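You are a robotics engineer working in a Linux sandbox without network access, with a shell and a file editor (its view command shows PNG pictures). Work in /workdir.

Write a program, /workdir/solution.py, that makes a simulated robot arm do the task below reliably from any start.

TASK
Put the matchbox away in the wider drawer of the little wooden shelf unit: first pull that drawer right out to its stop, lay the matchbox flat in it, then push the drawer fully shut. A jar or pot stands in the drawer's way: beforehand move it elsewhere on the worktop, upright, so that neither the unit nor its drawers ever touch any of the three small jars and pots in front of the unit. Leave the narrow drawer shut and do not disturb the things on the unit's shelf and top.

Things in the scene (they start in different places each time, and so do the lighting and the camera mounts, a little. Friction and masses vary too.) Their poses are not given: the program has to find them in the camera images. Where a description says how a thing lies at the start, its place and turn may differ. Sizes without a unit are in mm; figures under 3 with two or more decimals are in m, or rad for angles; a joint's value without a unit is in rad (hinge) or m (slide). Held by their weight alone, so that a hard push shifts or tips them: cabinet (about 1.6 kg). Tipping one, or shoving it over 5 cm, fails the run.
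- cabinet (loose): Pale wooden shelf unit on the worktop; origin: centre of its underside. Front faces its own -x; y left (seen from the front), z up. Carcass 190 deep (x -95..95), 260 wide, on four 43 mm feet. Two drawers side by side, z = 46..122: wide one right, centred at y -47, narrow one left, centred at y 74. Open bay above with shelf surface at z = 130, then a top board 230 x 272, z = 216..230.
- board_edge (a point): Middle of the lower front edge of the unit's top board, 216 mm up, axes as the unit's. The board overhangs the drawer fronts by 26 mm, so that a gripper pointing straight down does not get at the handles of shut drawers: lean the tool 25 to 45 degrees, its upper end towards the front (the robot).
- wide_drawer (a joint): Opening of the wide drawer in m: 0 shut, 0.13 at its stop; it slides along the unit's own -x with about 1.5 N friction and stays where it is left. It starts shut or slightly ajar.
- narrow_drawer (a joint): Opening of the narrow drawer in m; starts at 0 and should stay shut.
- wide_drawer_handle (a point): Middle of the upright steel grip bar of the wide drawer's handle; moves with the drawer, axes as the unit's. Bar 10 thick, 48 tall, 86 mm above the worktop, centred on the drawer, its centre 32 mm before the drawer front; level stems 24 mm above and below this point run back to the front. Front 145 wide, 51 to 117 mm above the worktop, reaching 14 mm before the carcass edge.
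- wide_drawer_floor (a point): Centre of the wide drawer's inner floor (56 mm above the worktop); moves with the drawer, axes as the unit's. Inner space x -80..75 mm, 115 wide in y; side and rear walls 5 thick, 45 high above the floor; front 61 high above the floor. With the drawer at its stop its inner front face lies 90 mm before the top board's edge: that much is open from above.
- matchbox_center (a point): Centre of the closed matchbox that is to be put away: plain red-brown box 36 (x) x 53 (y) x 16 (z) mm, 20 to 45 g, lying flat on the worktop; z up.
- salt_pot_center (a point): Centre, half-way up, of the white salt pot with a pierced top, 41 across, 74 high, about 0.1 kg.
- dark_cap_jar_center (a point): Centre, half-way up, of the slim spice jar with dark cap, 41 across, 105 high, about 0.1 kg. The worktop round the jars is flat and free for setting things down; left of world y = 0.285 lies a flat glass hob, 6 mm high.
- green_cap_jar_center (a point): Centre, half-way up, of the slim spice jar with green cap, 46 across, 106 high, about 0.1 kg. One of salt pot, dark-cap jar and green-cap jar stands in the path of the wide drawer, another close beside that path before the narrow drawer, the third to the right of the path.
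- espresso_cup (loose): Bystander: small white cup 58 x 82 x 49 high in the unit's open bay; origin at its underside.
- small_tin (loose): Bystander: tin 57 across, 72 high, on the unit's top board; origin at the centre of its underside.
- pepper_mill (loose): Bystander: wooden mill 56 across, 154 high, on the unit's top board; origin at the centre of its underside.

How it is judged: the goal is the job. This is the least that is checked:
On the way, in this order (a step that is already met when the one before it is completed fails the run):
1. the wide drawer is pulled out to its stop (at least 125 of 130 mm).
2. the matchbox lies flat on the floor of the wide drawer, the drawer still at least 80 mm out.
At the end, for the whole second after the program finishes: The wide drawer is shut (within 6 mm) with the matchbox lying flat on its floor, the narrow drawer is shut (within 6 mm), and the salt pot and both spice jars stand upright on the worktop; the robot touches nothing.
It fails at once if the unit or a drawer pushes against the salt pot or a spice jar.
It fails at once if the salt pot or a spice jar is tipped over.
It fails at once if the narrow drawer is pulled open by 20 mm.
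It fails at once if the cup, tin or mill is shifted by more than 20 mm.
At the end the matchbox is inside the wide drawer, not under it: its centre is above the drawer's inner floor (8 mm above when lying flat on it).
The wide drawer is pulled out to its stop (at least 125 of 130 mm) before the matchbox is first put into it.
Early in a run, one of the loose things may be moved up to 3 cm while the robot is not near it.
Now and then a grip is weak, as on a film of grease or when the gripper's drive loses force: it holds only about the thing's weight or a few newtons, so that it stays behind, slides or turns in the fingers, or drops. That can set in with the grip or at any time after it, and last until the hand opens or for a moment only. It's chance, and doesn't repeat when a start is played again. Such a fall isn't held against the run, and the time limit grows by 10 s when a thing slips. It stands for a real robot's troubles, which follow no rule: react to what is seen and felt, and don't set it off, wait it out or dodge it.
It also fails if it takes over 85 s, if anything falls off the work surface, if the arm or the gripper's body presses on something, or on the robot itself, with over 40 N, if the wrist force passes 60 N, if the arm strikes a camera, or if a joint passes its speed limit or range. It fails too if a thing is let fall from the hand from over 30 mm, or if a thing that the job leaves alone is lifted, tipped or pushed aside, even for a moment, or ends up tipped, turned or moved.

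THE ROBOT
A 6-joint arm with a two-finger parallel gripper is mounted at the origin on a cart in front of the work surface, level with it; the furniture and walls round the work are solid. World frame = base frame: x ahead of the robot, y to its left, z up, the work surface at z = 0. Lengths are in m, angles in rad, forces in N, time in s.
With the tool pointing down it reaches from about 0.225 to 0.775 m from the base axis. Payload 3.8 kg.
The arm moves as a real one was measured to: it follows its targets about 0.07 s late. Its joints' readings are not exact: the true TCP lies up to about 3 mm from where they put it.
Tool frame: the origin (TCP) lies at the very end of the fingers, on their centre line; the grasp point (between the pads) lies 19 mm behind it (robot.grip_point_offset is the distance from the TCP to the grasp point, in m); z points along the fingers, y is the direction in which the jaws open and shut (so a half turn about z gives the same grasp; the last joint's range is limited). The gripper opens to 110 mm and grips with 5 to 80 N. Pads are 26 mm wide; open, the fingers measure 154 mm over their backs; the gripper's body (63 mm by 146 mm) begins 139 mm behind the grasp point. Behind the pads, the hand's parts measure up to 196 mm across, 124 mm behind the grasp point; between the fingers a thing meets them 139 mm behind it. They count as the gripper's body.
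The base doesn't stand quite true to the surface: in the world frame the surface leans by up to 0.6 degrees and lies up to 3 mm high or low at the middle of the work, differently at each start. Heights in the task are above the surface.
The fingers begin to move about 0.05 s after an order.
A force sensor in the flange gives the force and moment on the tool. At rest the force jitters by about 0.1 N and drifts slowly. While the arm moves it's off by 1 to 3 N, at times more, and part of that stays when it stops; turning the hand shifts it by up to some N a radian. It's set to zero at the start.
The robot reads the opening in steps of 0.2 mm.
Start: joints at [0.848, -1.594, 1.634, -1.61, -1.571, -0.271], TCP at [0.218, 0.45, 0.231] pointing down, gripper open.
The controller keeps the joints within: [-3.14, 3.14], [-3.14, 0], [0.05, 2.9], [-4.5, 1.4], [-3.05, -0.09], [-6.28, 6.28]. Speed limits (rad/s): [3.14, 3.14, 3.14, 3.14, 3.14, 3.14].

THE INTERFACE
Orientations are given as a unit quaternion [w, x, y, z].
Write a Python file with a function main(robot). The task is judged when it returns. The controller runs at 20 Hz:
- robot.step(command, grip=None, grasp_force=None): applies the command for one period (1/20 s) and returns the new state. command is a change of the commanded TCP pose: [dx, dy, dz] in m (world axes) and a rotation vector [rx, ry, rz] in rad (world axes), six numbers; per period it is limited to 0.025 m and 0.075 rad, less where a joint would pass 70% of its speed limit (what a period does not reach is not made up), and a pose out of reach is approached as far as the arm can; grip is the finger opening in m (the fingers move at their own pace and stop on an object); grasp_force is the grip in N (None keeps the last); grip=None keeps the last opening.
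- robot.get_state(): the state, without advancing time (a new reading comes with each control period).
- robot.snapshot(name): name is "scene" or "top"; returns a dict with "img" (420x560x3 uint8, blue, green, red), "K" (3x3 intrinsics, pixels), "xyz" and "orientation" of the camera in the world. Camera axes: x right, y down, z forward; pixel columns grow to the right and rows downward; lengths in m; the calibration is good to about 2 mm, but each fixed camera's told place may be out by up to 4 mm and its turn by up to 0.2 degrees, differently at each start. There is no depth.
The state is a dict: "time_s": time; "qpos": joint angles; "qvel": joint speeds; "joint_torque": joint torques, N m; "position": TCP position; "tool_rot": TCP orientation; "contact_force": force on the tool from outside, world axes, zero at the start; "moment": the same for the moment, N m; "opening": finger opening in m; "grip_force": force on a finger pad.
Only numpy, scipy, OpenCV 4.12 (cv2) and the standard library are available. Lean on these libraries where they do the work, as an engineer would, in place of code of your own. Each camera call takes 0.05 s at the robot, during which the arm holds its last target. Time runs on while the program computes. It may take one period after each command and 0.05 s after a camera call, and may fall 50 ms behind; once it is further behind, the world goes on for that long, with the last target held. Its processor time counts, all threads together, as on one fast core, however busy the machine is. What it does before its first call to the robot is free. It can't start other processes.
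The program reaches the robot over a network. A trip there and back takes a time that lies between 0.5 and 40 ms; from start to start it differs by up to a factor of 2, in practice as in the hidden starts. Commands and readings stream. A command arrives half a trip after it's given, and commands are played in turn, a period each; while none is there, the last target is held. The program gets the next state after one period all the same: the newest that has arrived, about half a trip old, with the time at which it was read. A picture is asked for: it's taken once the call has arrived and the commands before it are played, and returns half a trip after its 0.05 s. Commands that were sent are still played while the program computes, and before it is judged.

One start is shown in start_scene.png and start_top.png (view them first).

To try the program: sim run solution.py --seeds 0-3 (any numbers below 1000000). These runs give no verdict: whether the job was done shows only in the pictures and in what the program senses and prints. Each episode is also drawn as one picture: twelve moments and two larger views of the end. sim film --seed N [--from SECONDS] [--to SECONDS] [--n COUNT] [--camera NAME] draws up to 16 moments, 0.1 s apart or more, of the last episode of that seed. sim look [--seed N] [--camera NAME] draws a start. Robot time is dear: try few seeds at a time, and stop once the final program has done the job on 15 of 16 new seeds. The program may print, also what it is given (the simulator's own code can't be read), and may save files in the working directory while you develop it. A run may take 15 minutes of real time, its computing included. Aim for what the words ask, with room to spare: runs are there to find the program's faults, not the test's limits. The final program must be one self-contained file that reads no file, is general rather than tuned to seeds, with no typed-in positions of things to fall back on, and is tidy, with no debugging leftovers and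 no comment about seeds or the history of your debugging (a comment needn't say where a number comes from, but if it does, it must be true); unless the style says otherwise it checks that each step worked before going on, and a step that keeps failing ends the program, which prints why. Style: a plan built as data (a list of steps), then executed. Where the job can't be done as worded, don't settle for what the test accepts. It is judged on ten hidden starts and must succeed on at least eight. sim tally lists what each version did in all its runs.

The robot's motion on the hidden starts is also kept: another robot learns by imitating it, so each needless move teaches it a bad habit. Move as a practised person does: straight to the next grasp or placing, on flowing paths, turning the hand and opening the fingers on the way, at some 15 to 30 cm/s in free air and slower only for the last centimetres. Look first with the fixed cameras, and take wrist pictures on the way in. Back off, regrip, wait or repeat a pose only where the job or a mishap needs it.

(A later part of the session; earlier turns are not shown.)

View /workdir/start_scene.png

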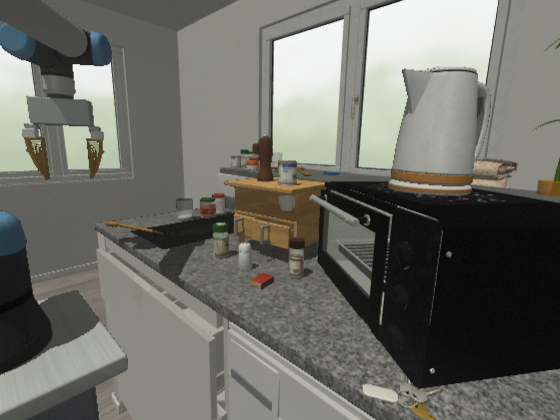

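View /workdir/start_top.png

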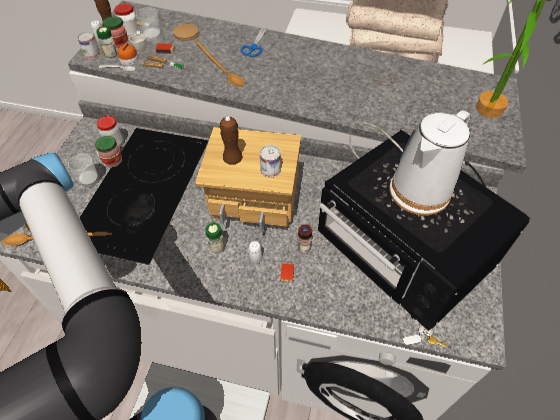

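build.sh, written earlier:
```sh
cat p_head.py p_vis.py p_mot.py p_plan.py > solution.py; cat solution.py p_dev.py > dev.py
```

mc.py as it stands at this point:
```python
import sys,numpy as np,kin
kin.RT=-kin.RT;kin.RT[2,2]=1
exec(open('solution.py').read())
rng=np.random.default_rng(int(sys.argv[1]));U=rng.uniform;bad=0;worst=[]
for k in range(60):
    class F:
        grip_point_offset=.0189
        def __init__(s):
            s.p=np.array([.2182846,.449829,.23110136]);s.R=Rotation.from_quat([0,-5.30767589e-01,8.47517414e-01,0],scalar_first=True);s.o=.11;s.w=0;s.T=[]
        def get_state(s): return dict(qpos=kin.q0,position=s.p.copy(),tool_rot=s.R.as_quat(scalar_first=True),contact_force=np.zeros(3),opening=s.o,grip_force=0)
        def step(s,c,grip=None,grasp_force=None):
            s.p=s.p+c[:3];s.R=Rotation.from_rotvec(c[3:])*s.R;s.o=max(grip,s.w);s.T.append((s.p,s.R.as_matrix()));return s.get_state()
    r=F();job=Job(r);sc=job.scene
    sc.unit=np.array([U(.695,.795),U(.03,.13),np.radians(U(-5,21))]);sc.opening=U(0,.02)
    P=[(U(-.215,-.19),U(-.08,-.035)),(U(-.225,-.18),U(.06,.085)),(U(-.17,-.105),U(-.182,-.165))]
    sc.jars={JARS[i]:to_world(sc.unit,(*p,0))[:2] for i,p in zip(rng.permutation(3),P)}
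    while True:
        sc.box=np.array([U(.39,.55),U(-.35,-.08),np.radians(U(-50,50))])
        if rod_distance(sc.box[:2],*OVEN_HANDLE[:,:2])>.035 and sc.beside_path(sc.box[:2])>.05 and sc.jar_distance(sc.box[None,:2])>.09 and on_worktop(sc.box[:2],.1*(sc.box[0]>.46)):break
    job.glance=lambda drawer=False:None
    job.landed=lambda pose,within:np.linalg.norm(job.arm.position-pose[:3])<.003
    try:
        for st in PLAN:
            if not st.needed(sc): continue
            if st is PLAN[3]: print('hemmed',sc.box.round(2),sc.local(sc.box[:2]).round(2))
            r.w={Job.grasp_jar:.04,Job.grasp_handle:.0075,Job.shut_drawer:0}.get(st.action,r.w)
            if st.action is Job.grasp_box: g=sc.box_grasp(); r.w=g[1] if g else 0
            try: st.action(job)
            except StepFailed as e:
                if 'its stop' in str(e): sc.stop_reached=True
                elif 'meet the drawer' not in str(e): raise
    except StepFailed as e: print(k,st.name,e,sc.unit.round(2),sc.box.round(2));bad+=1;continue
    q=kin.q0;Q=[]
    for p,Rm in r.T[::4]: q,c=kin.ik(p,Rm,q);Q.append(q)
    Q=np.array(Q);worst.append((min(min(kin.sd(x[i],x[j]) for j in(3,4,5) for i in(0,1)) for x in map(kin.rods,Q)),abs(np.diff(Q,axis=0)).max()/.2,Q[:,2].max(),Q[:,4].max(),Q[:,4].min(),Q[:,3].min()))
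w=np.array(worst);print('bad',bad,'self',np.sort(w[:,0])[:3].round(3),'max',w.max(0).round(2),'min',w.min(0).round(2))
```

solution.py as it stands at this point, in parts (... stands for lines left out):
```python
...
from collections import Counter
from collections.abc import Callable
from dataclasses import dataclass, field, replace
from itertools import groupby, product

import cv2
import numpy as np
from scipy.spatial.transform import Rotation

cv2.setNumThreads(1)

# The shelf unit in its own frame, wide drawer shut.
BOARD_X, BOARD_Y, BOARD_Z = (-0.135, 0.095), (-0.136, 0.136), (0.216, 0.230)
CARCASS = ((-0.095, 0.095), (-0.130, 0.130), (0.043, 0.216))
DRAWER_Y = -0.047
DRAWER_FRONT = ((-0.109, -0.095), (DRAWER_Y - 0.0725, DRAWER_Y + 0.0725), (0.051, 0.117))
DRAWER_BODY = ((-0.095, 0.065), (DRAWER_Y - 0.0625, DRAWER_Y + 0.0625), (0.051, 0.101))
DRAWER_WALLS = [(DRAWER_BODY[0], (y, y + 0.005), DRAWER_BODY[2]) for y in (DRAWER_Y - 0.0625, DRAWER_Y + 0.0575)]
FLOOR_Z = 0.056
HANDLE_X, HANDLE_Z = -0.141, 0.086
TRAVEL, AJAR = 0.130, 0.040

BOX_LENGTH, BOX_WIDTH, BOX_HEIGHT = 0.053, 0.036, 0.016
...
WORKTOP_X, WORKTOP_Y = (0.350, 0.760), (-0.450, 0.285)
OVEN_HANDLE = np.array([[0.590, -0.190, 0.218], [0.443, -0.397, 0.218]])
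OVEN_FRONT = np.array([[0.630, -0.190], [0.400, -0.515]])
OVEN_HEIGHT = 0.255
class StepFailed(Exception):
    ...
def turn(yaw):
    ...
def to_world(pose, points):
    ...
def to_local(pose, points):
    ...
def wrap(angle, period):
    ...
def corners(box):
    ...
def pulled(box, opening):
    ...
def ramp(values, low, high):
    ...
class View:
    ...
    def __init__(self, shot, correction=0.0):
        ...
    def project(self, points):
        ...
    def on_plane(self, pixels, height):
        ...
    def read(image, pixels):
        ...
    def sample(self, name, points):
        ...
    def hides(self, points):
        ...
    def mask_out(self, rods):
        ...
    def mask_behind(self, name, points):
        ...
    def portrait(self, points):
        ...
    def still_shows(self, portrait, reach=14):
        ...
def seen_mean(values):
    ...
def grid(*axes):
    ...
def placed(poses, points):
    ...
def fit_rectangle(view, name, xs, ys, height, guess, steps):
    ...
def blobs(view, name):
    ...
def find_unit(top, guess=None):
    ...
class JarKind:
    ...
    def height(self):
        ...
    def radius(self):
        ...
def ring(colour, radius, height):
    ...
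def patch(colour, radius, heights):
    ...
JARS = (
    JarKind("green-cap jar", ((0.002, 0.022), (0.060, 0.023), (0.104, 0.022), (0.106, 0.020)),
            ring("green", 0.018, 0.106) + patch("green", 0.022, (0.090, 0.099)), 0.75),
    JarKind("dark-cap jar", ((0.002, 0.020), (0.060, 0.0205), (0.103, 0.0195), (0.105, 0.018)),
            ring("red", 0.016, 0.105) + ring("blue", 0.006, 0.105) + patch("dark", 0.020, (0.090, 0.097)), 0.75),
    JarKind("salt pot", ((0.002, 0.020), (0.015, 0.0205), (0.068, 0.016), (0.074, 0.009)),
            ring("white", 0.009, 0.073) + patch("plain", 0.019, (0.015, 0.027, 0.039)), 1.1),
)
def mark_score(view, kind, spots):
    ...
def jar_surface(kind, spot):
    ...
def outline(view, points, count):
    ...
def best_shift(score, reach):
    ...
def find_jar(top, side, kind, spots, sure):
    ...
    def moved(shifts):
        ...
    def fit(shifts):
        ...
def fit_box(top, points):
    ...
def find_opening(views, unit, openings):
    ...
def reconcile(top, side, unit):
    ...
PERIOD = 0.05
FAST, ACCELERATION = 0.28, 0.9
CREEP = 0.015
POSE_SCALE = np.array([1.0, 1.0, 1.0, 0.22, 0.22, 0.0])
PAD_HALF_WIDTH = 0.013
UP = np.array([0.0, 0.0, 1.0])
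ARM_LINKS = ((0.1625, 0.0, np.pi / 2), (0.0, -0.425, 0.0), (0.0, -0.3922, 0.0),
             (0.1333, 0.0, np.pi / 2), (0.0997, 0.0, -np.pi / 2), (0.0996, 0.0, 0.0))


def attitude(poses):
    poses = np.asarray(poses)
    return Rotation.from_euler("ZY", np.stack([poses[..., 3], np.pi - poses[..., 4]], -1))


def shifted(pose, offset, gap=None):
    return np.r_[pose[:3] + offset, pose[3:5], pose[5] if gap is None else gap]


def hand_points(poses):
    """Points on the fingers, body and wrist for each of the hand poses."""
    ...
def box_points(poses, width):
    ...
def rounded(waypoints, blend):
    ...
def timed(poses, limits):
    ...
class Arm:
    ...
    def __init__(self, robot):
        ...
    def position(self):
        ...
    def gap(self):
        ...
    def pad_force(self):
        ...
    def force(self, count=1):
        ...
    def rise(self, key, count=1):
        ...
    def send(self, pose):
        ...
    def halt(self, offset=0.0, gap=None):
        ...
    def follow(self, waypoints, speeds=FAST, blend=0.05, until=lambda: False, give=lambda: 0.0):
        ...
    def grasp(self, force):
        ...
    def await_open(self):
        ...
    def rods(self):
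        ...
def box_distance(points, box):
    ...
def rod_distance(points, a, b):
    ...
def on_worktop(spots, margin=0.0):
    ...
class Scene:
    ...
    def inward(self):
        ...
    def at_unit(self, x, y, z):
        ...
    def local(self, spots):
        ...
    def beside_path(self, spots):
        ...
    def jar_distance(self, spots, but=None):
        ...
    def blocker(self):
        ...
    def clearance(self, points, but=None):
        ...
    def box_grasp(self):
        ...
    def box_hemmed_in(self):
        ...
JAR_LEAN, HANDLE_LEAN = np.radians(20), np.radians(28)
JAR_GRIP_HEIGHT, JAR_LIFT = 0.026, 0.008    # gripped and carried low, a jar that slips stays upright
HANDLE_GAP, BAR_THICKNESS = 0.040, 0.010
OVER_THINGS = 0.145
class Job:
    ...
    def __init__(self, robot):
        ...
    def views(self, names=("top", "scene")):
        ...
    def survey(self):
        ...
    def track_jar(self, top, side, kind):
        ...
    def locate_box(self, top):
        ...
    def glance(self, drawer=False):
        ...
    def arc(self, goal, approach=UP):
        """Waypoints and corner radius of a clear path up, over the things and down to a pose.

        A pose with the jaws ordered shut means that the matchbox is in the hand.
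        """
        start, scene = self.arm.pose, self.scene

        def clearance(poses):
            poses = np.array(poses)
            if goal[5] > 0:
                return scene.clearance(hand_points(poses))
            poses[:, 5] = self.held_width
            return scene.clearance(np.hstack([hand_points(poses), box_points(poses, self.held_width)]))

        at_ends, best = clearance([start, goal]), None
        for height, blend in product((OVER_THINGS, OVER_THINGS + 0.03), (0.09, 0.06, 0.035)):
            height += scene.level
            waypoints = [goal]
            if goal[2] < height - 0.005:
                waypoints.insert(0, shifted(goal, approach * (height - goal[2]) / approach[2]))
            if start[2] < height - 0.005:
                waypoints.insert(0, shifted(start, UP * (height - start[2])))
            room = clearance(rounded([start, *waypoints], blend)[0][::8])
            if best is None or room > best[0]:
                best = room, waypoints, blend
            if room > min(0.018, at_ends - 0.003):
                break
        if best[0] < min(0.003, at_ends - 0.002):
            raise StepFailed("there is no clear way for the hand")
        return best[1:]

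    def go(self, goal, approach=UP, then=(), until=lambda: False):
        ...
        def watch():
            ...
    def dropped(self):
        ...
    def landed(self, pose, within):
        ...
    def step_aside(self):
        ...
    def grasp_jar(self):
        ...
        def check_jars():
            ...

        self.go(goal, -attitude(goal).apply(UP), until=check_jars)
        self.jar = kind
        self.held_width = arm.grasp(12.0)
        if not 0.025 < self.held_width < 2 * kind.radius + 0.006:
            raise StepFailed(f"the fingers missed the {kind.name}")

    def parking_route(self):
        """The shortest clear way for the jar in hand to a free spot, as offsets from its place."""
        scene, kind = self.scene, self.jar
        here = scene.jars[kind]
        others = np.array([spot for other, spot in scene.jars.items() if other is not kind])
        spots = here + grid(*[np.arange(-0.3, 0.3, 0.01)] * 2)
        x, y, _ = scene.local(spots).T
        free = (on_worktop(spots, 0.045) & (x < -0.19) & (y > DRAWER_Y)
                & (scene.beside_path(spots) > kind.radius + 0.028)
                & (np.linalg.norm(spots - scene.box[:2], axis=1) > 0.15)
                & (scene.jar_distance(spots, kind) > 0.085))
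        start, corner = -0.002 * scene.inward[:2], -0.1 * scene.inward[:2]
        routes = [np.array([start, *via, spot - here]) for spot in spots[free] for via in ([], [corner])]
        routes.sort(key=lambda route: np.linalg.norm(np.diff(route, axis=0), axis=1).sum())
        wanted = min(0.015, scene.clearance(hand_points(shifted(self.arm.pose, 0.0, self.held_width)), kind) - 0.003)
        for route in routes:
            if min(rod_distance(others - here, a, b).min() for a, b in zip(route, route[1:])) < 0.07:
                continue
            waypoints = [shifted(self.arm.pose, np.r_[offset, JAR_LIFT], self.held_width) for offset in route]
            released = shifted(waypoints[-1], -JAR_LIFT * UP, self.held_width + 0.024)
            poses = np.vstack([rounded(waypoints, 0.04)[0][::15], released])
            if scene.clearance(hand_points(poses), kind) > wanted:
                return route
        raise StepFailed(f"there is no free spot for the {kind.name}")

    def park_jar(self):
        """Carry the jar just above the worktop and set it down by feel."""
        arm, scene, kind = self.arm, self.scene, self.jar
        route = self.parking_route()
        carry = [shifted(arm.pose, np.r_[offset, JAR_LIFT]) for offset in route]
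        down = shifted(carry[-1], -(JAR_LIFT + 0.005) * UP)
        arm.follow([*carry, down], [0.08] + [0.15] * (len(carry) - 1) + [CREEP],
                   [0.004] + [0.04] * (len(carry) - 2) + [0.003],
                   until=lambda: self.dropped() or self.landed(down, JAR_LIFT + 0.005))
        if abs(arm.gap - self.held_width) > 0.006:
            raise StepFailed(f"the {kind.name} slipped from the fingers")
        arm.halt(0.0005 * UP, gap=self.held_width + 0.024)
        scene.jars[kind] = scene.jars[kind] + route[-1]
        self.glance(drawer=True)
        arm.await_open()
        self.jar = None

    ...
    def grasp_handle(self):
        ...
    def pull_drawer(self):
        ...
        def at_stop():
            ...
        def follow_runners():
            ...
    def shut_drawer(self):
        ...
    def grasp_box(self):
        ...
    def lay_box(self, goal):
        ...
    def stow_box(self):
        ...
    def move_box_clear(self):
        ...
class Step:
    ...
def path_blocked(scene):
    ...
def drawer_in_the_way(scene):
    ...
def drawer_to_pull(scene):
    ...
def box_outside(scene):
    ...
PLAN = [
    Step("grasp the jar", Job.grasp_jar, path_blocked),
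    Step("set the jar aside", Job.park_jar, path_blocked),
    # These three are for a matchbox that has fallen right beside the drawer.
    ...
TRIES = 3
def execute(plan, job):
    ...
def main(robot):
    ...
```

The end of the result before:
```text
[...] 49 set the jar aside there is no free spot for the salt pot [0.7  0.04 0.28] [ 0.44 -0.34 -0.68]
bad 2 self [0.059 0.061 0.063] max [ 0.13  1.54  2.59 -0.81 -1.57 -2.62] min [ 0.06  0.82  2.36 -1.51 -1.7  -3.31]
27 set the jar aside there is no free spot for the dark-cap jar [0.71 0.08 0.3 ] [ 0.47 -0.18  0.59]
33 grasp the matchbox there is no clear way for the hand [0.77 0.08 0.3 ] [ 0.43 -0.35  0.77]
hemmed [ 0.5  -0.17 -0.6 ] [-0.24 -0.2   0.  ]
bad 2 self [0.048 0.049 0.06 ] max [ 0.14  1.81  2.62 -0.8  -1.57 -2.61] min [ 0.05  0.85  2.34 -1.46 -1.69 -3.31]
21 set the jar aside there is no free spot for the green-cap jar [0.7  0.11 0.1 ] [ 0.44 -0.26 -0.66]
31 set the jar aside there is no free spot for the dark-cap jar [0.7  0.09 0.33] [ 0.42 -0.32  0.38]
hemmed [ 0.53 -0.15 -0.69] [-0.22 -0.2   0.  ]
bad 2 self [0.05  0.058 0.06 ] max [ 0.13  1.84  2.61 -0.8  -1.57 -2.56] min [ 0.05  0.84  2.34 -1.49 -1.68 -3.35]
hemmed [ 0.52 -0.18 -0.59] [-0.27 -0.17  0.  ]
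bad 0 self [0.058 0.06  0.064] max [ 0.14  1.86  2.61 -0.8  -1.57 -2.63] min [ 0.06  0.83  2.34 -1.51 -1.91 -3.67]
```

```bash
cd /workdir; python3 - <<'E'
def rep(a,b):
    global s
    assert s.count(a)==1,(s.count(a),a)
    s=s.replace(a,b)
def between(a,b,new):
    global s
    i=s.index(a);j=s.index(b,i) if b else len(s);s=s[:i]+new+s[j:]
s=open('p_plan.py').read()
rep("product((OVER_THINGS, OVER_THINGS + 0.03), (0.09, 0.06, 0.035))","product(OVER_THINGS + np.array([0.0, 0.03, 0.07]), (0.09, 0.06, 0.035, 0.015))")
between('    def parking_route','    def park_jar','''    def parking_route(self, spare):
        """The shortest way for the jar in hand to a free spot, with room to spare, or None.

        The way is given as offsets from the jar's place. Spots on the left, away from the matchbox, are preferred.
        """
        scene, kind, grip = self.scene, self.jar, shifted(self.arm.pose, 0.0, self.held_width)
        here, back = scene.jars[kind], -scene.inward[:2]
        others = np.array([spot for other, spot in scene.jars.items() if other is not kind])
        spots = here + grid(*[np.arange(-0.3, 0.3, 0.01)] * 2)
        spots = spots[on_worktop(spots, 0.03 + spare) & (scene.local(spots)[:, 0] < -0.19)
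                      & (scene.beside_path(spots) > kind.radius + 0.013 + spare)
                      & (np.linalg.norm(spots - scene.box[:2], axis=1) > 0.15)
                      & (scene.jar_distance(spots, kind) > 0.07 + spare)]
        vias = [[]] + [[0.1 * back]] * int(on_worktop(here + 0.1 * back, 0.03))
        routes = [np.array([0.002 * back, *via, spot - here]) for spot in spots for via in vias]
        routes.sort(key=lambda route: np.linalg.norm(np.diff(route, axis=0), axis=1).sum()
                    + 0.15 * (route[-1][1] < -0.03))
        wanted = min(spare, scene.clearance(hand_points(grip), kind) - 0.003)
        for route in routes:
            if min(rod_distance(others - here, a, b).min() for a, b in zip(route, route[1:])) < 0.055 + spare:
                continue
            waypoints = [shifted(grip, np.r_[offset, JAR_LIFT]) for offset in route]
            released = shifted(waypoints[-1], -JAR_LIFT * UP, self.held_width + 0.024)
            poses = np.vstack([rounded(waypoints, 0.04)[0][::15], released])
            if scene.clearance(hand_points(poses), kind) > wanted:
                return list(route)
        return None

''')
rep('''        route = self.parking_route()
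''','''        route = self.parking_route(0.015) or self.parking_route(0.007)
        if route is None:
            raise StepFailed(f"there is no free spot for the {kind.name}")
''')
open('p_plan.py','w').write(s)
E
sh build.sh; sed -i 's/^            try: st.action(job)/            try:\n                import time;t0=time.process_time();st.action(job)\n                if st is PLAN[1] and (time.process_time()-t0>.12 or sc.local(sc.jars[list(sc.jars)[0]])[1]<-.08): print("park",round(time.process_time()-t0,2),sc.local(sc.jars[list(sc.jars)[0]]).round(2))/' mc.py; for i in 1 2 3 5; do OMP_NUM_THREADS=1 python3 mc.py $i > mc$i.txt 2>&1 & done; wait; cat mc[1235].txt; sed -n '/^# -* the scene/,$p' solution.py; awk 'length>120' solution.py
```

```text
hemmed [ 0.55 -0.15 -0.24] [-0.24 -0.17  0.  ]
hemmed [ 0.51 -0.22  0.5 ] [-0.18 -0.27  0.  ]
34 take the matchbox from beside the drawer the hand has no room to take the matchbox [ 0.7   0.04 -0.06] [ 0.51 -0.22  0.5 ]
park 0.01 [-0.29 -0.14  0.  ]
bad 1 self [0.055 0.059 0.061] max [ 0.13  1.54  2.6  -0.81 -1.57 -2.62] min [ 0.06  0.82  2.36 -1.51 -1.7  -3.31]
33 grasp the matchbox there is no clear way for the hand [0.77 0.08 0.3 ] [ 0.43 -0.35  0.77]
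hemmed [ 0.5  -0.17 -0.6 ] [-0.24 -0.2   0.  ]
bad 1 self [0.048 0.049 0.06 ] max [ 0.14  1.81  2.62 -0.8  -1.57 -2.61] min [ 0.05  0.85  2.34 -1.46 -1.69 -3.31]
park 0.01 [-0.29 -0.14  0.  ]
park 0.01 [-0.27 -0.15  0.  ]
hemmed [ 0.53 -0.15 -0.69] [-0.22 -0.2   0.  ]
bad 0 self [0.05  0.058 0.06 ] max [ 0.13  1.84  2.61 -0.8  -1.57 -2.56] min [ 0.05  0.84  2.34 -1.49 -1.68 -3.35]
park 0.02 [-0.35 -0.09  0.  ]
33 grasp the jar there is no clear way for the hand [0.76 0.04 0.36] [ 0.39 -0.19  0.19]
bad 1 self [0.05  0.057 0.057] max [ 0.14  1.57  2.63 -0.81 -1.57 -2.56] min [ 0.05  0.84  2.34 -1.5  -1.99 -3.56]
# ---------------------------------------------------------------- the scene

def box_distance(points, box):
    low, high = np.array(box).T
    return np.linalg.norm(np.maximum(np.maximum(low - points, points - high), 0.0), axis=-1)


def rod_distance(points, a, b):
    share = np.clip((points - a) @ (b - a) / ((b - a) @ (b - a)), 0.0, 1.0)
    return np.linalg.norm(points - a - share[..., None] * (b - a), axis=-1)


def on_worktop(spots, margin=0.0):
    x, y = np.moveaxis(spots, -1, 0)
    oven_x = np.interp(y, OVEN_FRONT[::-1, 1], OVEN_FRONT[::-1, 0], right=np.inf)
    return ((WORKTOP_X[0] + margin < x) & (x < np.minimum(WORKTOP_X[1], oven_x - margin))
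            & (WORKTOP_Y[0] + margin < y) & (y < WORKTOP_Y[1] - margin))


@dataclass
class Scene:
    """Where the things are, as last seen or felt."""
    unit: np.ndarray = None
    opening: float = 0.0
    stop_reached: bool = False
    jars: dict = field(default_factory=dict)
    box: np.ndarray = None
    box_in_drawer: bool = False
    level: float = 0.0          # height of the worktop
    sideways: float = 0.0       # how far left of its seen place the hand felt the handle
    portraits: dict = field(default_factory=dict)
    corrections: dict = field(default_factory=lambda: {"top": 0.0, "scene": 0.0})

    @property
    def inward(self):
        """The direction in which the drawer shuts."""
        return turn(self.unit[2])[:, 0]

    def at_unit(self, x, y, z):
        return to_world(self.unit, (x, y + self.sideways, z + self.level))

    def local(self, spots):
        return to_local(self.unit, np.insert(spots, 2, 0.0, axis=-1))

    def beside_path(self, spots):
        """Distance of spots from the ground that the wide drawer and its handle sweep."""
        front = ((DRAWER_FRONT[0][0] - TRAVEL, CARCASS[0][0]), DRAWER_FRONT[1], (0, 0))
        handle = ((HANDLE_X - TRAVEL - 0.03, HANDLE_X), (DRAWER_Y - 0.045, DRAWER_Y + 0.045), (0, 0))
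        return np.minimum(*(box_distance(self.local(spots), part) for part in (front, handle)))

    def jar_distance(self, spots, but=None):
        """Distance of spots from the nearest jar's centre."""
        return np.min([np.linalg.norm(spots - spot, axis=1) for kind, spot in self.jars.items() if kind is not but], 0)

    def blocker(self):
        """The jar that stands in the drawer's way, or None."""
        room = {kind: self.beside_path(spot) - kind.radius for kind, spot in self.jars.items()}
        kind = min(room, key=room.get)
        return kind if room[kind] < 0.004 else None

    def clearance(self, points, but=None):
        """Least distance of the points from the unit, the oven and the jars."""
        points = points.reshape(-1, 3) - (0, 0, self.level)
        local = to_local(self.unit, points) - (0, self.sideways, 0)
        parts = [CARCASS, (BOARD_X, BOARD_Y, BOARD_Z), ((-0.11, 0.095), BOARD_Y, (0.23, 0.39)),
                 ((HANDLE_X - 0.005, -0.095), (0.069, 0.079), (0.057, 0.115)),
                 *(pulled(part, self.opening) for part in (DRAWER_FRONT, *DRAWER_WALLS))]
        distances = [box_distance(local, part).min() for part in parts]
        distances.append(rod_distance(points, *OVEN_HANDLE).min() - 0.01)
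        low = points[points[:, 2] < OVEN_HEIGHT + 0.02, :2]
        distances.append(rod_distance(low, *OVEN_FRONT).min(initial=1.0))
        for kind, spot in self.jars.items():
            if kind is not but:
                aside = np.linalg.norm(points[:, :2] - spot, axis=1) - kind.radius
                distances.append(np.hypot(np.maximum(aside, 0), np.maximum(points[:, 2] - kind.height, 0)).min())
        return min(distances)

    def box_grasp(self):
        """Hand pose and width of a grasp of the matchbox, or None if there is no room for one.

        Best is to grip across the box's width and to lean little.
        """
        options = []
        for quarter, lean in product(range(-2, 3), np.radians((20, 26, 32, 38, 44))):
            yaw = wrap(self.box[2], np.pi) + quarter * np.pi / 2
            width = BOX_LENGTH if quarter % 2 else BOX_WIDTH
            if abs(yaw) < np.radians(100):
                options.append((0.5 * width + 0.005 * lean + 0.001 * abs(yaw), yaw, lean, width))
        best, best_merit, ample = None, -np.inf, 0.02
        for cost, yaw, lean, width in sorted(options):
            if ample - cost < best_merit:
                break
            tip = to_world((*self.box[:2], yaw), (0.004, 0.0, self.level + PAD_HALF_WIDTH * np.sin(lean)))
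            pose = np.r_[tip, yaw, lean, width + 0.022]
            rising = [shifted(pose, z * UP) for z in np.arange(0.0, 0.13, 0.025)]
            room = min(self.clearance(np.hstack([hand_points(rising), box_points(rising, width)])), ample)
            if room > 0.006 and room - cost > best_merit:
                best, best_merit = (pose, width), room - cost
        return best

    def box_hemmed_in(self):
        """Whether the matchbox lies too close to the open drawer to be taken."""
        if self.box_in_drawer:
            return False
        underneath = box_distance(self.local(self.box[:2]), (*pulled(DRAWER_BODY, TRAVEL)[:2], (0, 0))) == 0
        return underneath or replace(self, opening=TRAVEL).box_grasp() is None


# ---------------------------------------------------------------- the steps

JAR_LEAN, HANDLE_LEAN = np.radians(20), np.radians(28)
JAR_GRIP_HEIGHT, JAR_LIFT = 0.026, 0.008    # gripped and carried low, a jar that slips stays upright
HANDLE_GAP, BAR_THICKNESS = 0.040, 0.010
OVER_THINGS = 0.145


class Job:
    """The actions of the plan's steps, and what they share."""

    def __init__(self, robot):
        self.robot, self.arm, self.scene = robot, Arm(robot), Scene()
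        self.jar = None
        self.held_width = 0.0
        self.free_force = np.zeros(3)

    # Looking

    def views(self, names=("top", "scene")):
        views = [View(self.robot.snapshot(name), self.scene.corrections[name]) for name in names]
        self.arm.state = self.robot.get_state()
        rods = self.arm.rods()
        for view in views:
            view.mask_out(rods)
        return views

    def survey(self):
        """Find everything, with the arm out of the way."""
        scene = self.scene
        top, side = self.views()
        unit = find_unit(top, scene.unit)
        if unit is None:
            raise StepFailed("the shelf unit is not to be seen")
        if scene.unit is None:
            scene.corrections, scene.level = reconcile(top, side, unit)
            top.origin += scene.corrections["top"]
            side.origin += scene.corrections["scene"]
            unit += scene.corrections["top"]
        scene.unit = unit
        scene.opening = find_opening((top, side), unit, np.arange(0.0, TRAVEL + 0.001, 0.002))
        spots = grid(np.arange(*WORKTOP_X, 0.005), np.arange(*WORKTOP_Y, 0.005))
        spots = spots[on_worktop(spots) & (box_distance(scene.local(spots), (*CARCASS[:2], (0, 0))) > 0.015)]
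        for kind in JARS:
            if kind in scene.jars and kind is not self.jar:
                self.track_jar(top, side, kind)
                continue
            spot = find_jar(top, side, kind, spots, sure=kind is self.jar)
            if spot is None:
                raise StepFailed(f"the {kind.name} is not to be seen standing on the worktop")
            scene.jars[kind] = spot
        self.jar = None
        scene.portraits = {kind: side.portrait(jar_surface(kind, spot)) for kind, spot in scene.jars.items()}
        if not scene.box_in_drawer:
            self.locate_box(top)

    def track_jar(self, top, side, kind):
        """Find a jar again near its last place, unless the arm or the open drawer hides it."""
        scene = self.scene
        if top.hides(jar_surface(kind, scene.jars[kind])) > 0.05:
            return
        nearby = scene.jars[kind] + grid(*[np.arange(-0.04, 0.041, 0.004)] * 2)
        spot = find_jar(top, side, kind, nearby, sure=scene.opening > AJAR)
        if spot is not None:
            scene.jars[kind] = spot
        elif scene.opening <= AJAR:
            raise StepFailed(f"the {kind.name} is no longer to be seen standing")

    def locate_box(self, top):
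        scene = self.scene
        for part in (DRAWER_FRONT, DRAWER_WALLS[0]):
            top.mask_behind("red", to_world(scene.unit, corners(pulled(part, scene.opening))))
        inside = (*pulled(DRAWER_BODY, scene.opening)[:2], (0, 0))
        fits = []
        for pixels in blobs(top, "red"):
            points = top.on_plane(pixels, FLOOR_Z + BOX_HEIGHT)
            in_drawer = box_distance(scene.local(points.mean(0)[:2]), inside) == 0
            if not in_drawer:
                points = top.on_plane(pixels, BOX_HEIGHT)
            if in_drawer or on_worktop(points.mean(0)[:2]):
                fits.append((*fit_box(top, points), in_drawer))
        pose, quality, in_drawer = max(fits, key=lambda fit: fit[1], default=(None, 0.0, False))
        if quality == 0:
            raise StepFailed("the matchbox is not to be seen lying flat")
        scene.box, scene.box_in_drawer = pose, in_drawer

    def glance(self, drawer=False):
        """Bring up to date whatever the arm does not hide."""
        scene = self.scene
        top, side = self.views()
        unit = find_unit(top, scene.unit)
        if unit is None:
            raise StepFailed("the shelf unit is no longer to be seen")
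        scene.unit = unit
        if drawer:
            scene.opening = find_opening((top, side), unit, np.arange(0.0, AJAR, 0.002))
        for kind in JARS:
            self.track_jar(top, side, kind)
        around = np.linspace(-0.03, 0.03, 5)
        if not scene.box_in_drawer and top.hides(to_world(scene.box, grid(around, around, (BOX_HEIGHT,)))) < 0.1:
            self.locate_box(top)

    # Shared moves

    def arc(self, goal, approach=UP):
        """Waypoints and corner radius of a clear path up, over the things and down to a pose.

        A pose with the jaws ordered shut means that the matchbox is in the hand.
        """
        start, scene = self.arm.pose, self.scene

        def clearance(poses):
            poses = np.array(poses)
            if goal[5] > 0:
                return scene.clearance(hand_points(poses))
            poses[:, 5] = self.held_width
            return scene.clearance(np.hstack([hand_points(poses), box_points(poses, self.held_width)]))

        at_ends, best = clearance([start, goal]), None
        for height, blend in product(OVER_THINGS + np.array([0.0, 0.03, 0.07]), (0.09, 0.06, 0.035, 0.015)):
            height += scene.level
            waypoints = [goal]
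            if goal[2] < height - 0.005:
                waypoints.insert(0, shifted(goal, approach * (height - goal[2]) / approach[2]))
            if start[2] < height - 0.005:
                waypoints.insert(0, shifted(start, UP * (height - start[2])))
            room = clearance(rounded([start, *waypoints], blend)[0][::8])
            if best is None or room > best[0]:
                best = room, waypoints, blend
            if room > min(0.018, at_ends - 0.003):
                break
        if best[0] < min(0.003, at_ends - 0.002):
            raise StepFailed("there is no clear way for the hand")
        return best[1:]

    def go(self, goal, approach=UP, then=(), until=lambda: False):
        """Arc to a pose and carry straight on along the slow legs (pose, speed) in `then`.

        Returns True if `until` ended the move.
        """
        arm = self.arm
        waypoints, blend = self.arc(goal, approach)
        speeds = [FAST] * (len(waypoints) - 1) + [0.18 if goal[2] < OVER_THINGS - 0.02 else FAST]
        blends = [blend] * (len(waypoints) - 1) + [0.008] * len(then)

        def watch():
            if np.linalg.norm(arm.rise("contact_force")) > 25:
                arm.halt()
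                raise StepFailed("the hand ran into something")
            return until()

        return arm.follow(waypoints + [pose for pose, _ in then], speeds + [speed for _, speed in then], blends, watch)

    def dropped(self):
        return self.arm.gap < self.held_width - 0.006

    def landed(self, pose, within):
        """Whether the thing in hand has met a surface, with the hand straight above a pose and within a height."""
        offset = self.arm.position - pose[:3]
        return np.linalg.norm(offset[:2]) < 0.003 and offset[2] < within and self.arm.rise("contact_force")[2] > 3.0

    def step_aside(self):
        """After a mishap: let go, and take the hand up and out of the cameras' way."""
        arm, scene = self.arm, self.scene
        arm.send(shifted(arm.pose, 0.0, arm.pose[5] or arm.gap + 0.008))
        arm.await_open()
        lookout = np.r_[scene.at_unit(-0.27, 0.19, 0.18), scene.unit[2], HANDLE_LEAN, max(arm.pose[5], HANDLE_GAP)]
        rise = [shifted(arm.pose, UP * (0.17 - arm.pose[2]))] if arm.pose[2] < 0.16 else []
        arm.follow(rise + [lookout], blend=0.04)

    # Clearing the drawer's path

    def grasp_jar(self):
        arm, scene = self.arm, self.scene
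        kind = scene.blocker()
        tip = np.r_[scene.jars[kind], scene.level + JAR_GRIP_HEIGHT] + 0.006 * scene.inward
        goal = np.r_[tip, scene.unit[2], JAR_LEAN, 2 * kind.radius + 0.026]
        unchecked = dict(scene.portraits)

        def check_jars():
            """One picture on the way in, just before the fingers dip between the jars."""
            if unchecked and arm.pose[2] < OVER_THINGS + 0.005:
                side, = self.views(["scene"])
                while unchecked:
                    other, portrait = unchecked.popitem()
                    if side.hides(jar_surface(other, scene.jars[other])) < 0.1 and not side.still_shows(portrait):
                        raise StepFailed(f"the {other.name} has been moved")

        self.go(goal, -attitude(goal).apply(UP), until=check_jars)
        self.jar = kind
        self.held_width = arm.grasp(12.0)
        if not 0.025 < self.held_width < 2 * kind.radius + 0.006:
            raise StepFailed(f"the fingers missed the {kind.name}")

    def parking_route(self, spare):
        """The shortest way for the jar in hand to a free spot, with room to spare, or None.

        The way is given as offsets from the jar's place. Spots on the left, away from the matchbox, are preferred.
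        """
        scene, kind, grip = self.scene, self.jar, shifted(self.arm.pose, 0.0, self.held_width)
        here, back = scene.jars[kind], -scene.inward[:2]
        others = np.array([spot for other, spot in scene.jars.items() if other is not kind])
        spots = here + grid(*[np.arange(-0.3, 0.3, 0.01)] * 2)
        spots = spots[on_worktop(spots, 0.03 + spare) & (scene.local(spots)[:, 0] < -0.19)
                      & (scene.beside_path(spots) > kind.radius + 0.013 + spare)
                      & (np.linalg.norm(spots - scene.box[:2], axis=1) > 0.15)
                      & (scene.jar_distance(spots, kind) > 0.07 + spare)]
        vias = [[]] + [[0.1 * back]] * int(on_worktop(here + 0.1 * back, 0.03))
        routes = [np.array([0.002 * back, *via, spot - here]) for spot in spots for via in vias]
        routes.sort(key=lambda route: np.linalg.norm(np.diff(route, axis=0), axis=1).sum()
                    + 0.15 * (route[-1][1] < -0.03))
        wanted = min(spare, scene.clearance(hand_points(grip), kind) - 0.003)
        for route in routes:
            if min(rod_distance(others - here, a, b).min() for a, b in zip(route, route[1:])) < 0.055 + spare:
                continue
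            waypoints = [shifted(grip, np.r_[offset, JAR_LIFT]) for offset in route]
            released = shifted(waypoints[-1], -JAR_LIFT * UP, self.held_width + 0.024)
            poses = np.vstack([rounded(waypoints, 0.04)[0][::15], released])
            if scene.clearance(hand_points(poses), kind) > wanted:
                return list(route)
        return None

    def park_jar(self):
        """Carry the jar just above the worktop and set it down by feel."""
        arm, scene, kind = self.arm, self.scene, self.jar
        route = self.parking_route(0.015) or self.parking_route(0.007)
        if route is None:
            raise StepFailed(f"there is no free spot for the {kind.name}")
        carry = [shifted(arm.pose, np.r_[offset, JAR_LIFT]) for offset in route]
        down = shifted(carry[-1], -(JAR_LIFT + 0.005) * UP)
        arm.follow([*carry, down], [0.08] + [0.15] * (len(carry) - 1) + [CREEP],
                   [0.004] + [0.04] * (len(carry) - 2) + [0.003],
                   until=lambda: self.dropped() or self.landed(down, JAR_LIFT + 0.005))
        if abs(arm.gap - self.held_width) > 0.006:
            raise StepFailed(f"the {kind.name} slipped from the fingers")
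        arm.halt(0.0005 * UP, gap=self.held_width + 0.024)
        scene.jars[kind] = scene.jars[kind] + route[-1]
        self.glance(drawer=True)
        arm.await_open()
        self.jar = None

    # The drawer

    def grasp_handle(self):
        """Close on the bar, giving way to the finger that meets it first, so as not to shift the unit."""
        arm, scene = self.arm, self.scene
        if scene.blocker() is not None:
            raise StepFailed(f"the {scene.blocker().name} stands in the drawer's way")
        bar = scene.at_unit(HANDLE_X - scene.opening, DRAWER_Y, HANDLE_Z)
        goal = np.r_[bar, scene.unit[2], HANDLE_LEAN, 0.032]
        ahead, left = attitude(goal).apply(UP), turn(scene.unit[2])[:, 1]
        goal[:3] += (self.robot.grip_point_offset - 0.004) * ahead
        self.go(goal, -ahead)
        for gap in np.arange(0.024, 0.0, -0.002):
            self.free_force = arm.force(3)
            arm.send(shifted(arm.pose, 0.0, gap))
            if arm.pad_force > 0.6:
                give = np.sign((arm.force() - self.free_force) @ left) * max(arm.gap - BAR_THICKNESS - 0.001, 0.0) / 2
                arm.send(shifted(arm.pose, give * left))
                scene.sideways += give
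                break
        self.held_width = arm.grasp(20.0)
        if not 0.004 < self.held_width < 0.016:
            raise StepFailed("the fingers missed the handle")

    def pull_drawer(self):
        """The stop shows as a rise in the pull, or else by the unit starting to come along."""
        arm, scene = self.arm, self.scene
        start, inward, to_go, unit_before = arm.pose, scene.inward, TRAVEL - scene.opening, scene.unit

        def at_stop():
            return ((start[:3] - arm.position) @ inward > to_go - 0.003
                    and (arm.force(2) - self.free_force) @ inward > 3.0
                    and arm.rise("contact_force", 2) @ inward > 1.3)

        def follow_runners():
            load = arm.force(2) - self.free_force
            load -= (load @ inward) * inward
            return 3e-5 * np.clip(load - np.clip(load, -0.7, 0.7), -6, 6)

        slow, end = (shifted(start, -inward * max(distance, 0.0005)) for distance in (to_go - 0.007, to_go + 0.006))
        felt = arm.follow([slow, end], [0.15, CREEP], 0.001, lambda: at_stop() or arm.gap < 0.003, follow_runners)
        if arm.gap < 0.003:
            raise StepFailed("the handle slipped from the fingers")
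        arm.halt(gap=HANDLE_GAP)
        scene.opening = TRAVEL
        self.glance()
        arm.await_open()
        if not felt and (unit_before - scene.unit)[:2] @ inward[:2] < 0.0015:
            raise StepFailed("the drawer did not come to its stop")
        scene.stop_reached = True

    def shut_drawer(self):
        """Push on the drawer's front with a fingertip on either side of the handle."""
        arm, scene = self.arm, self.scene
        inward, opening = scene.inward, scene.opening
        front = scene.at_unit(DRAWER_FRONT[0][0] - opening, DRAWER_Y, HANDLE_Z + 0.004)
        before = np.r_[front - 0.028 * inward, scene.unit[2], HANDLE_LEAN, HANDLE_GAP]
        if not self.go(before, then=[(shifted(before, 0.045 * inward), 0.06 if opening > 0.02 else CREEP)],
                       until=lambda: (arm.position - before[:3]) @ inward > 0.005 and abs(arm.position[2] - front[2]) < 0.005
                       and arm.pad_force > 0.4):
            raise StepFailed("the fingers did not meet the drawer's front")
        shut = arm.position + (opening - 0.0015) * inward
        to_go = (shut - arm.pose[:3]) @ inward
        slow, end = (shifted(arm.pose, inward * max(distance, 0.0005)) for distance in (to_go - 0.005, to_go + 0.010))
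        felt = arm.follow([slow, end], [0.15, CREEP], 0.001,
                          lambda: (shut - arm.position) @ inward < 0.005 and arm.pad_force > 1.2
                          and arm.rise("grip_force") > 0.5)
        arm.halt()
        arm.follow([shifted(arm.pose, -back * inward + up * UP) for back, up in ((0.04, 0.01), (0.10, 0.06))])
        self.glance(drawer=True)
        if scene.opening > (0.012 if felt else 0.002):
            raise StepFailed("the drawer is not shut")
        scene.opening = 0.0

    # The matchbox

    def grasp_box(self):
        arm, grasp = self.arm, self.scene.box_grasp()
        if grasp is None:
            raise StepFailed("the hand has no room to take the matchbox")
        goal, width = grasp
        touched = self.go(shifted(goal, 0.007 * UP), then=[(shifted(goal, -0.001 * UP), 0.03)],
                          until=lambda: arm.position[2] < 0.04 and arm.pad_force > 0.3)
        arm.halt(0.001 * UP if touched else 0.0, gap=0.0)
        self.held_width = arm.grasp(15.0)
        if abs(self.held_width - width) > 0.005:
            raise StepFailed("the fingers missed the matchbox")

    def lay_box(self, goal):
        """Carry the matchbox over to a hand pose, set it down by feel and let go."""
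        arm = self.arm
        stopped = self.go(shifted(goal, 0.005 * UP), then=[(shifted(goal, -0.010 * UP), CREEP)],
                          until=lambda: self.dropped() or self.landed(goal, 0.008))
        if self.dropped():
            raise StepFailed("the matchbox slipped from the fingers")
        if not stopped:
            raise StepFailed("the matchbox met nothing to lie on")
        arm.halt(0.001 * UP, gap=min(self.held_width + 0.012, BOX_LENGTH + 0.005))
        arm.await_open()

    def stow_box(self):
        """Lay the matchbox far enough into the drawer for the leaning fingers to clear its front."""
        arm, scene = self.arm, self.scene
        lean = arm.pose[4]
        depth = max(0.062, (DRAWER_FRONT[2][1] - FLOOR_Z) * np.tan(lean) + 0.028)
        floor = scene.at_unit(DRAWER_BODY[0][0] - scene.opening + depth, DRAWER_Y, FLOOR_Z)
        self.lay_box(np.r_[floor + (arm.pose[2] - scene.level) * UP, scene.unit[2], lean, 0.0])
        scene.box_in_drawer = True

    def move_box_clear(self):
        """Lay the matchbox on the nearest open stretch of worktop."""
        arm, scene = self.arm, self.scene
        spots = scene.box[:2] + grid(*[np.arange(-0.3, 0.3, 0.01)] * 2)
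        spots = spots[on_worktop(spots, 0.05) & (scene.beside_path(spots) > 0.08)
                      & (rod_distance(spots, *OVEN_HANDLE[:, :2]) > 0.12)
                      & (scene.jar_distance(spots) > 0.12) & (scene.local(spots)[:, 0] < -0.2)]
        if not len(spots):
            raise StepFailed("there is no free spot for the matchbox")
        offset = min(spots - scene.box[:2], key=np.linalg.norm)
        self.lay_box(shifted(arm.pose, np.r_[offset, 0.0]))
        scene.box = scene.box + np.r_[offset, 0.0]


# ---------------------------------------------------------------- the plan

@dataclass(frozen=True)
class Step:
    name: str
    action: Callable[[Job], None]
    needed: Callable[[Scene], bool]


def path_blocked(scene):
    return not scene.stop_reached and scene.blocker() is not None


def drawer_in_the_way(scene):
    return scene.opening > AJAR and scene.box_hemmed_in()


def drawer_to_pull(scene):
    return not scene.box_in_drawer and not (scene.stop_reached and scene.opening > TRAVEL - 0.012)


def box_outside(scene):
    return not scene.box_in_drawer


PLAN = [
    Step("grasp the jar", Job.grasp_jar, path_blocked),
    Step("set the jar aside", Job.park_jar, path_blocked),
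    # These three are for a matchbox that has fallen right beside the drawer.
    Step("push the drawer out of the way", Job.shut_drawer, drawer_in_the_way),
    Step("take the matchbox from beside the drawer", Job.grasp_box, Scene.box_hemmed_in),
    Step("lay the matchbox in the open", Job.move_box_clear, Scene.box_hemmed_in),
    Step("grasp the handle", Job.grasp_handle, drawer_to_pull),
    Step("pull the drawer out", Job.pull_drawer, drawer_to_pull),
    Step("grasp the matchbox", Job.grasp_box, box_outside),
    Step("lay the matchbox in the drawer", Job.stow_box, box_outside),
    Step("push the drawer shut", Job.shut_drawer, lambda scene: True),
]
TRIES = 3


def execute(plan, job):
    """Carry out the steps that are needed, starting over with a fresh look after a mishap."""
    failures = Counter()
    while True:
        job.survey()
        for step in plan:
            try:
                if step.needed(job.scene):
                    step.action(job)
            except StepFailed as reason:
                print(f"Step '{step.name}' failed: {reason}.")
                failures[step] += 1
                job.step_aside()
                if failures[step] == TRIES:
                    raise StepFailed(f"step '{step.name}' failed {TRIES} times") from reason
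                break
        else:
            return


def main(robot):
    try:
        execute(PLAN, Job(robot))
        print("The matchbox is put away.")
    except StepFailed as reason:
        print(f"Giving up: {reason}.")
                       until=lambda: (arm.position - before[:3]) @ inward > 0.005 and abs(arm.position[2] - front[2]) < 0.005
```

```bash
cd /workdir; python3 - <<'E'
def rep(a,b):
    global s
    assert s.count(a)==1,(s.count(a),a)
    s=s.replace(a,b)
def between(a,b,new):
    global s
    i=s.index(a);j=s.index(b,i) if b else len(s);s=s[:i]+new+s[j:]
s=open('p_mot.py').read()
rep('''def shifted(pose''','''def backwards(pose):
    """The direction from the fingers' end towards the wrist."""
    return -attitude(pose).apply(UP)


def shifted(pose''')
open('p_mot.py','w').write(s)
s=open('p_plan.py').read()
rep("np.arange(0.0, 0.13, 0.025)","np.arange(0.0, 0.151, 0.0125)")
between('        def watch():','        return arm.follow(waypoints + [pose','''        def watch():
            if until():
                return True
            if np.linalg.norm(arm.rise("contact_force")) > 12:
                arm.halt()
                raise StepFailed("the hand ran into something")
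            return False

''')
between('        rise = [shifted(arm.pose, UP','    # Clearing the','''        back = backwards(arm.pose)
        withdrawn = [shifted(arm.pose, back * (0.17 - arm.pose[2]) / back[2])] if arm.pose[2] < 0.16 else []
        arm.follow(withdrawn + [lookout], blend=0.04)

''')
between('        tip = np.r_[scene.jars[kind], scene.level + JAR','        unchecked =','''        goal = scene.jar_grasp(kind)
''')
rep("self.go(goal, -attitude(goal).apply(UP), until=check_jars)","self.go(goal, backwards(goal), until=check_jars)")
rep('''    def box_grasp(self):''','''    def jar_grasp(self, kind):
        """Hand pose for gripping a jar: facing the unit, or turned if a neighbour stands close."""
        def grasp(twist):
            yaw = self.unit[2] + twist
            tip = to_world((*self.jars[kind], yaw), (0.006, 0.0, self.level + JAR_GRIP_HEIGHT))
            return np.r_[tip, yaw, JAR_LEAN, 2 * kind.radius + 0.026]

        def room(pose):
            way_in = [shifted(pose, distance * backwards(pose)) for distance in np.arange(0.0, 0.11, 0.02)]
            return min(self.clearance(hand_points(way_in), kind), 0.012)

        return max(map(grasp, np.radians((0, -15, 15, -30, 30))), key=room)

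    def box_grasp(self):''')
rep('''        ahead, left = attitude(goal).apply(UP), turn(scene.unit[2])[:, 1]
        goal[:3] += (self.robot.grip_point_offset - 0.004) * ahead
        self.go(goal, -ahead)
''','''        goal[:3] -= (self.robot.grip_point_offset - 0.004) * backwards(goal)
        self.go(goal, backwards(goal))
        left = turn(scene.unit[2])[:, 1]
''')
between('        if not self.go(before, then','        arm.halt()\n        arm.follow([shifted(arm.pose, -back','''        meet = shifted(before, 0.045 * inward), 0.06 if opening > 0.02 else CREEP
        if not self.go(before, then=[meet], until=lambda: in_front() and arm.pad_force > 0.4):
            raise StepFailed("the fingers did not meet the drawer's front")
        shut = arm.position + (opening - 0.0015) * inward
        to_go = (shut - arm.pose[:3]) @ inward
        slow, end = (shifted(arm.pose, inward * max(distance, 0.0005)) for distance in (to_go - 0.005, to_go + 0.010))
        felt = arm.follow([slow, end], [0.15, CREEP], 0.001, at_stop)
''')
rep('''HANDLE_LEAN, HANDLE_GAP]
        meet =''','''HANDLE_LEAN, HANDLE_GAP]

        def in_front():
            return rod_distance(arm.position, before[:3], front + 0.02 * inward) < 0.005

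        def at_stop():
            return (shut - arm.position) @ inward < 0.005 and arm.pad_force > 1.2 and arm.rise("grip_force") > 0.5

        meet =''')
consts=s[s.index('JAR_LEAN, HANDLE_LEAN = '):s.index('\n\nclass Job')]
rep('\n'+consts,'')
rep('the scene\n\n','the scene\n\n'+consts.replace('OVER_THINGS = 0.145','OVER_THINGS = 0.145                         # height at which the fingers pass over the jars and the drawer')+'\n\n')
rep('steps\n\n\nclass Job','steps\n\nclass Job')
rep('''        parts = [CARCASS, (BOARD_X, BOARD_Y, BOARD_Z), ((-0.11, 0.095), BOARD_Y, (0.23, 0.39)),
                 ((HANDLE_X - 0.005, -0.095), (0.069, 0.079), (0.057, 0.115)),
''','''        parts = [CARCASS, (BOARD_X, BOARD_Y, BOARD_Z), THINGS_ON_TOP, NARROW_HANDLE,
''')
rep('''        self.jar = None
        self.held_width = 0.0
        self.free_force = np.zeros(3)
''','''        self.jar = None                 # the jar being moved
        self.held_width = 0.0
        self.free_force = np.zeros(3)   # wrist reading just before the handle was gripped
''')
open('p_plan.py','w').write(s)
s=open('p_head.py').read()
rep('DRAWER_Y = -0.047\n','''THINGS_ON_TOP = ((-0.110, 0.095), BOARD_Y, (0.230, 0.390))
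NARROW_HANDLE = ((-0.146, -0.095), (0.069, 0.079), (0.057, 0.115))
DRAWER_Y = -0.047
''')
rep('wide drawer shut.','wide drawer shut; parts are boxes (x range, y range, z range).')
open('p_head.py','w').write(s)
E
sh build.sh; for i in 1 2 6 5; do OMP_NUM_THREADS=1 python3 mc.py $i > mc$i.txt 2>&1 & done; wait; cat mc[1265].txt;  awk 'length>120' solution.py; python3 -m pyflakes solution.py 2>&1 | head; sim run solution.py --seeds 100-103
```

```text
hemmed [ 0.55 -0.15 -0.24] [-0.24 -0.17  0.  ]
hemmed [ 0.51 -0.22  0.5 ] [-0.18 -0.27  0.  ]
34 take the matchbox from beside the drawer the hand has no room to take the matchbox [ 0.7   0.04 -0.06] [ 0.51 -0.22  0.5 ]
park 0.01 [-0.29 -0.14  0.  ]
bad 1 self [0.055 0.059 0.061] max [ 0.13  1.5   2.6  -0.97 -1.57 -2.63] min [ 0.06  0.85  2.36 -1.51 -1.76 -2.96]
hemmed [ 0.5  -0.17 -0.6 ] [-0.24 -0.2   0.  ]
bad 0 self [0.048 0.049 0.06 ] max [ 0.13  1.81  2.62 -0.8  -1.57 -2.61] min [ 0.05  0.84  2.36 -1.46 -1.84 -3.57]
park 0.02 [-0.35 -0.09  0.  ]
bad 0 self [0.05  0.057 0.057] max [ 0.14  1.57  2.63 -0.81 -1.57 -2.61] min [ 0.05  0.84  2.34 -1.5  -1.99 -3.56]
park 0.01 [-0.33 -0.13  0.  ]
park 0.02 [-0.39 -0.27  0.  ]
bad 0 self [0.052 0.057 0.061] max [ 0.12  1.96  2.61 -0.8  -1.57 -2.6 ] min [ 0.05  0.82  2.4  -1.5  -1.71 -3.3 ]
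seed 100: ran (20.1 s, 0.13 s of it while the program computed)
  peaks (forces smoothed over 0.04 s; joint_speed as a share of its limit): {'wrist_N': 10.9, 'joint_speed': 0.29}
  printed:
    The matchbox is put away.
seed 101: ran (20.82 s, 0.08 s of it while the program computed)
  peaks (forces smoothed over 0.04 s; joint_speed as a share of its limit): {'wrist_N': 11.45, 'joint_speed': 0.32}
  printed:
    The matchbox is put away.
seed 102: ran (20.02 s, 0.09 s of it while the program computed)
  peaks (forces smoothed over 0.04 s; joint_speed as a share of its limit): {'wrist_N': 7.25, 'joint_speed': 0.3}
  printed:
    The matchbox is put away.
seed 103: ran (21.0 s, 0.08 s of it while the program computed)
  peaks (forces smoothed over 0.04 s; joint_speed as a share of its limit): {'wrist_N': 11.38, 'joint_speed': 0.29}
  printed:
    The matchbox is put away.
seed 100 drawn, picture: /workdir/pics/film_39_100.png
seed 101 drawn, picture: /workdir/pics/film_39_101.png
seed 102 drawn, picture: /workdir/pics/film_39_102.png
seed 103 drawn, picture: /workdir/pics/film_39_103.png
4 run
```

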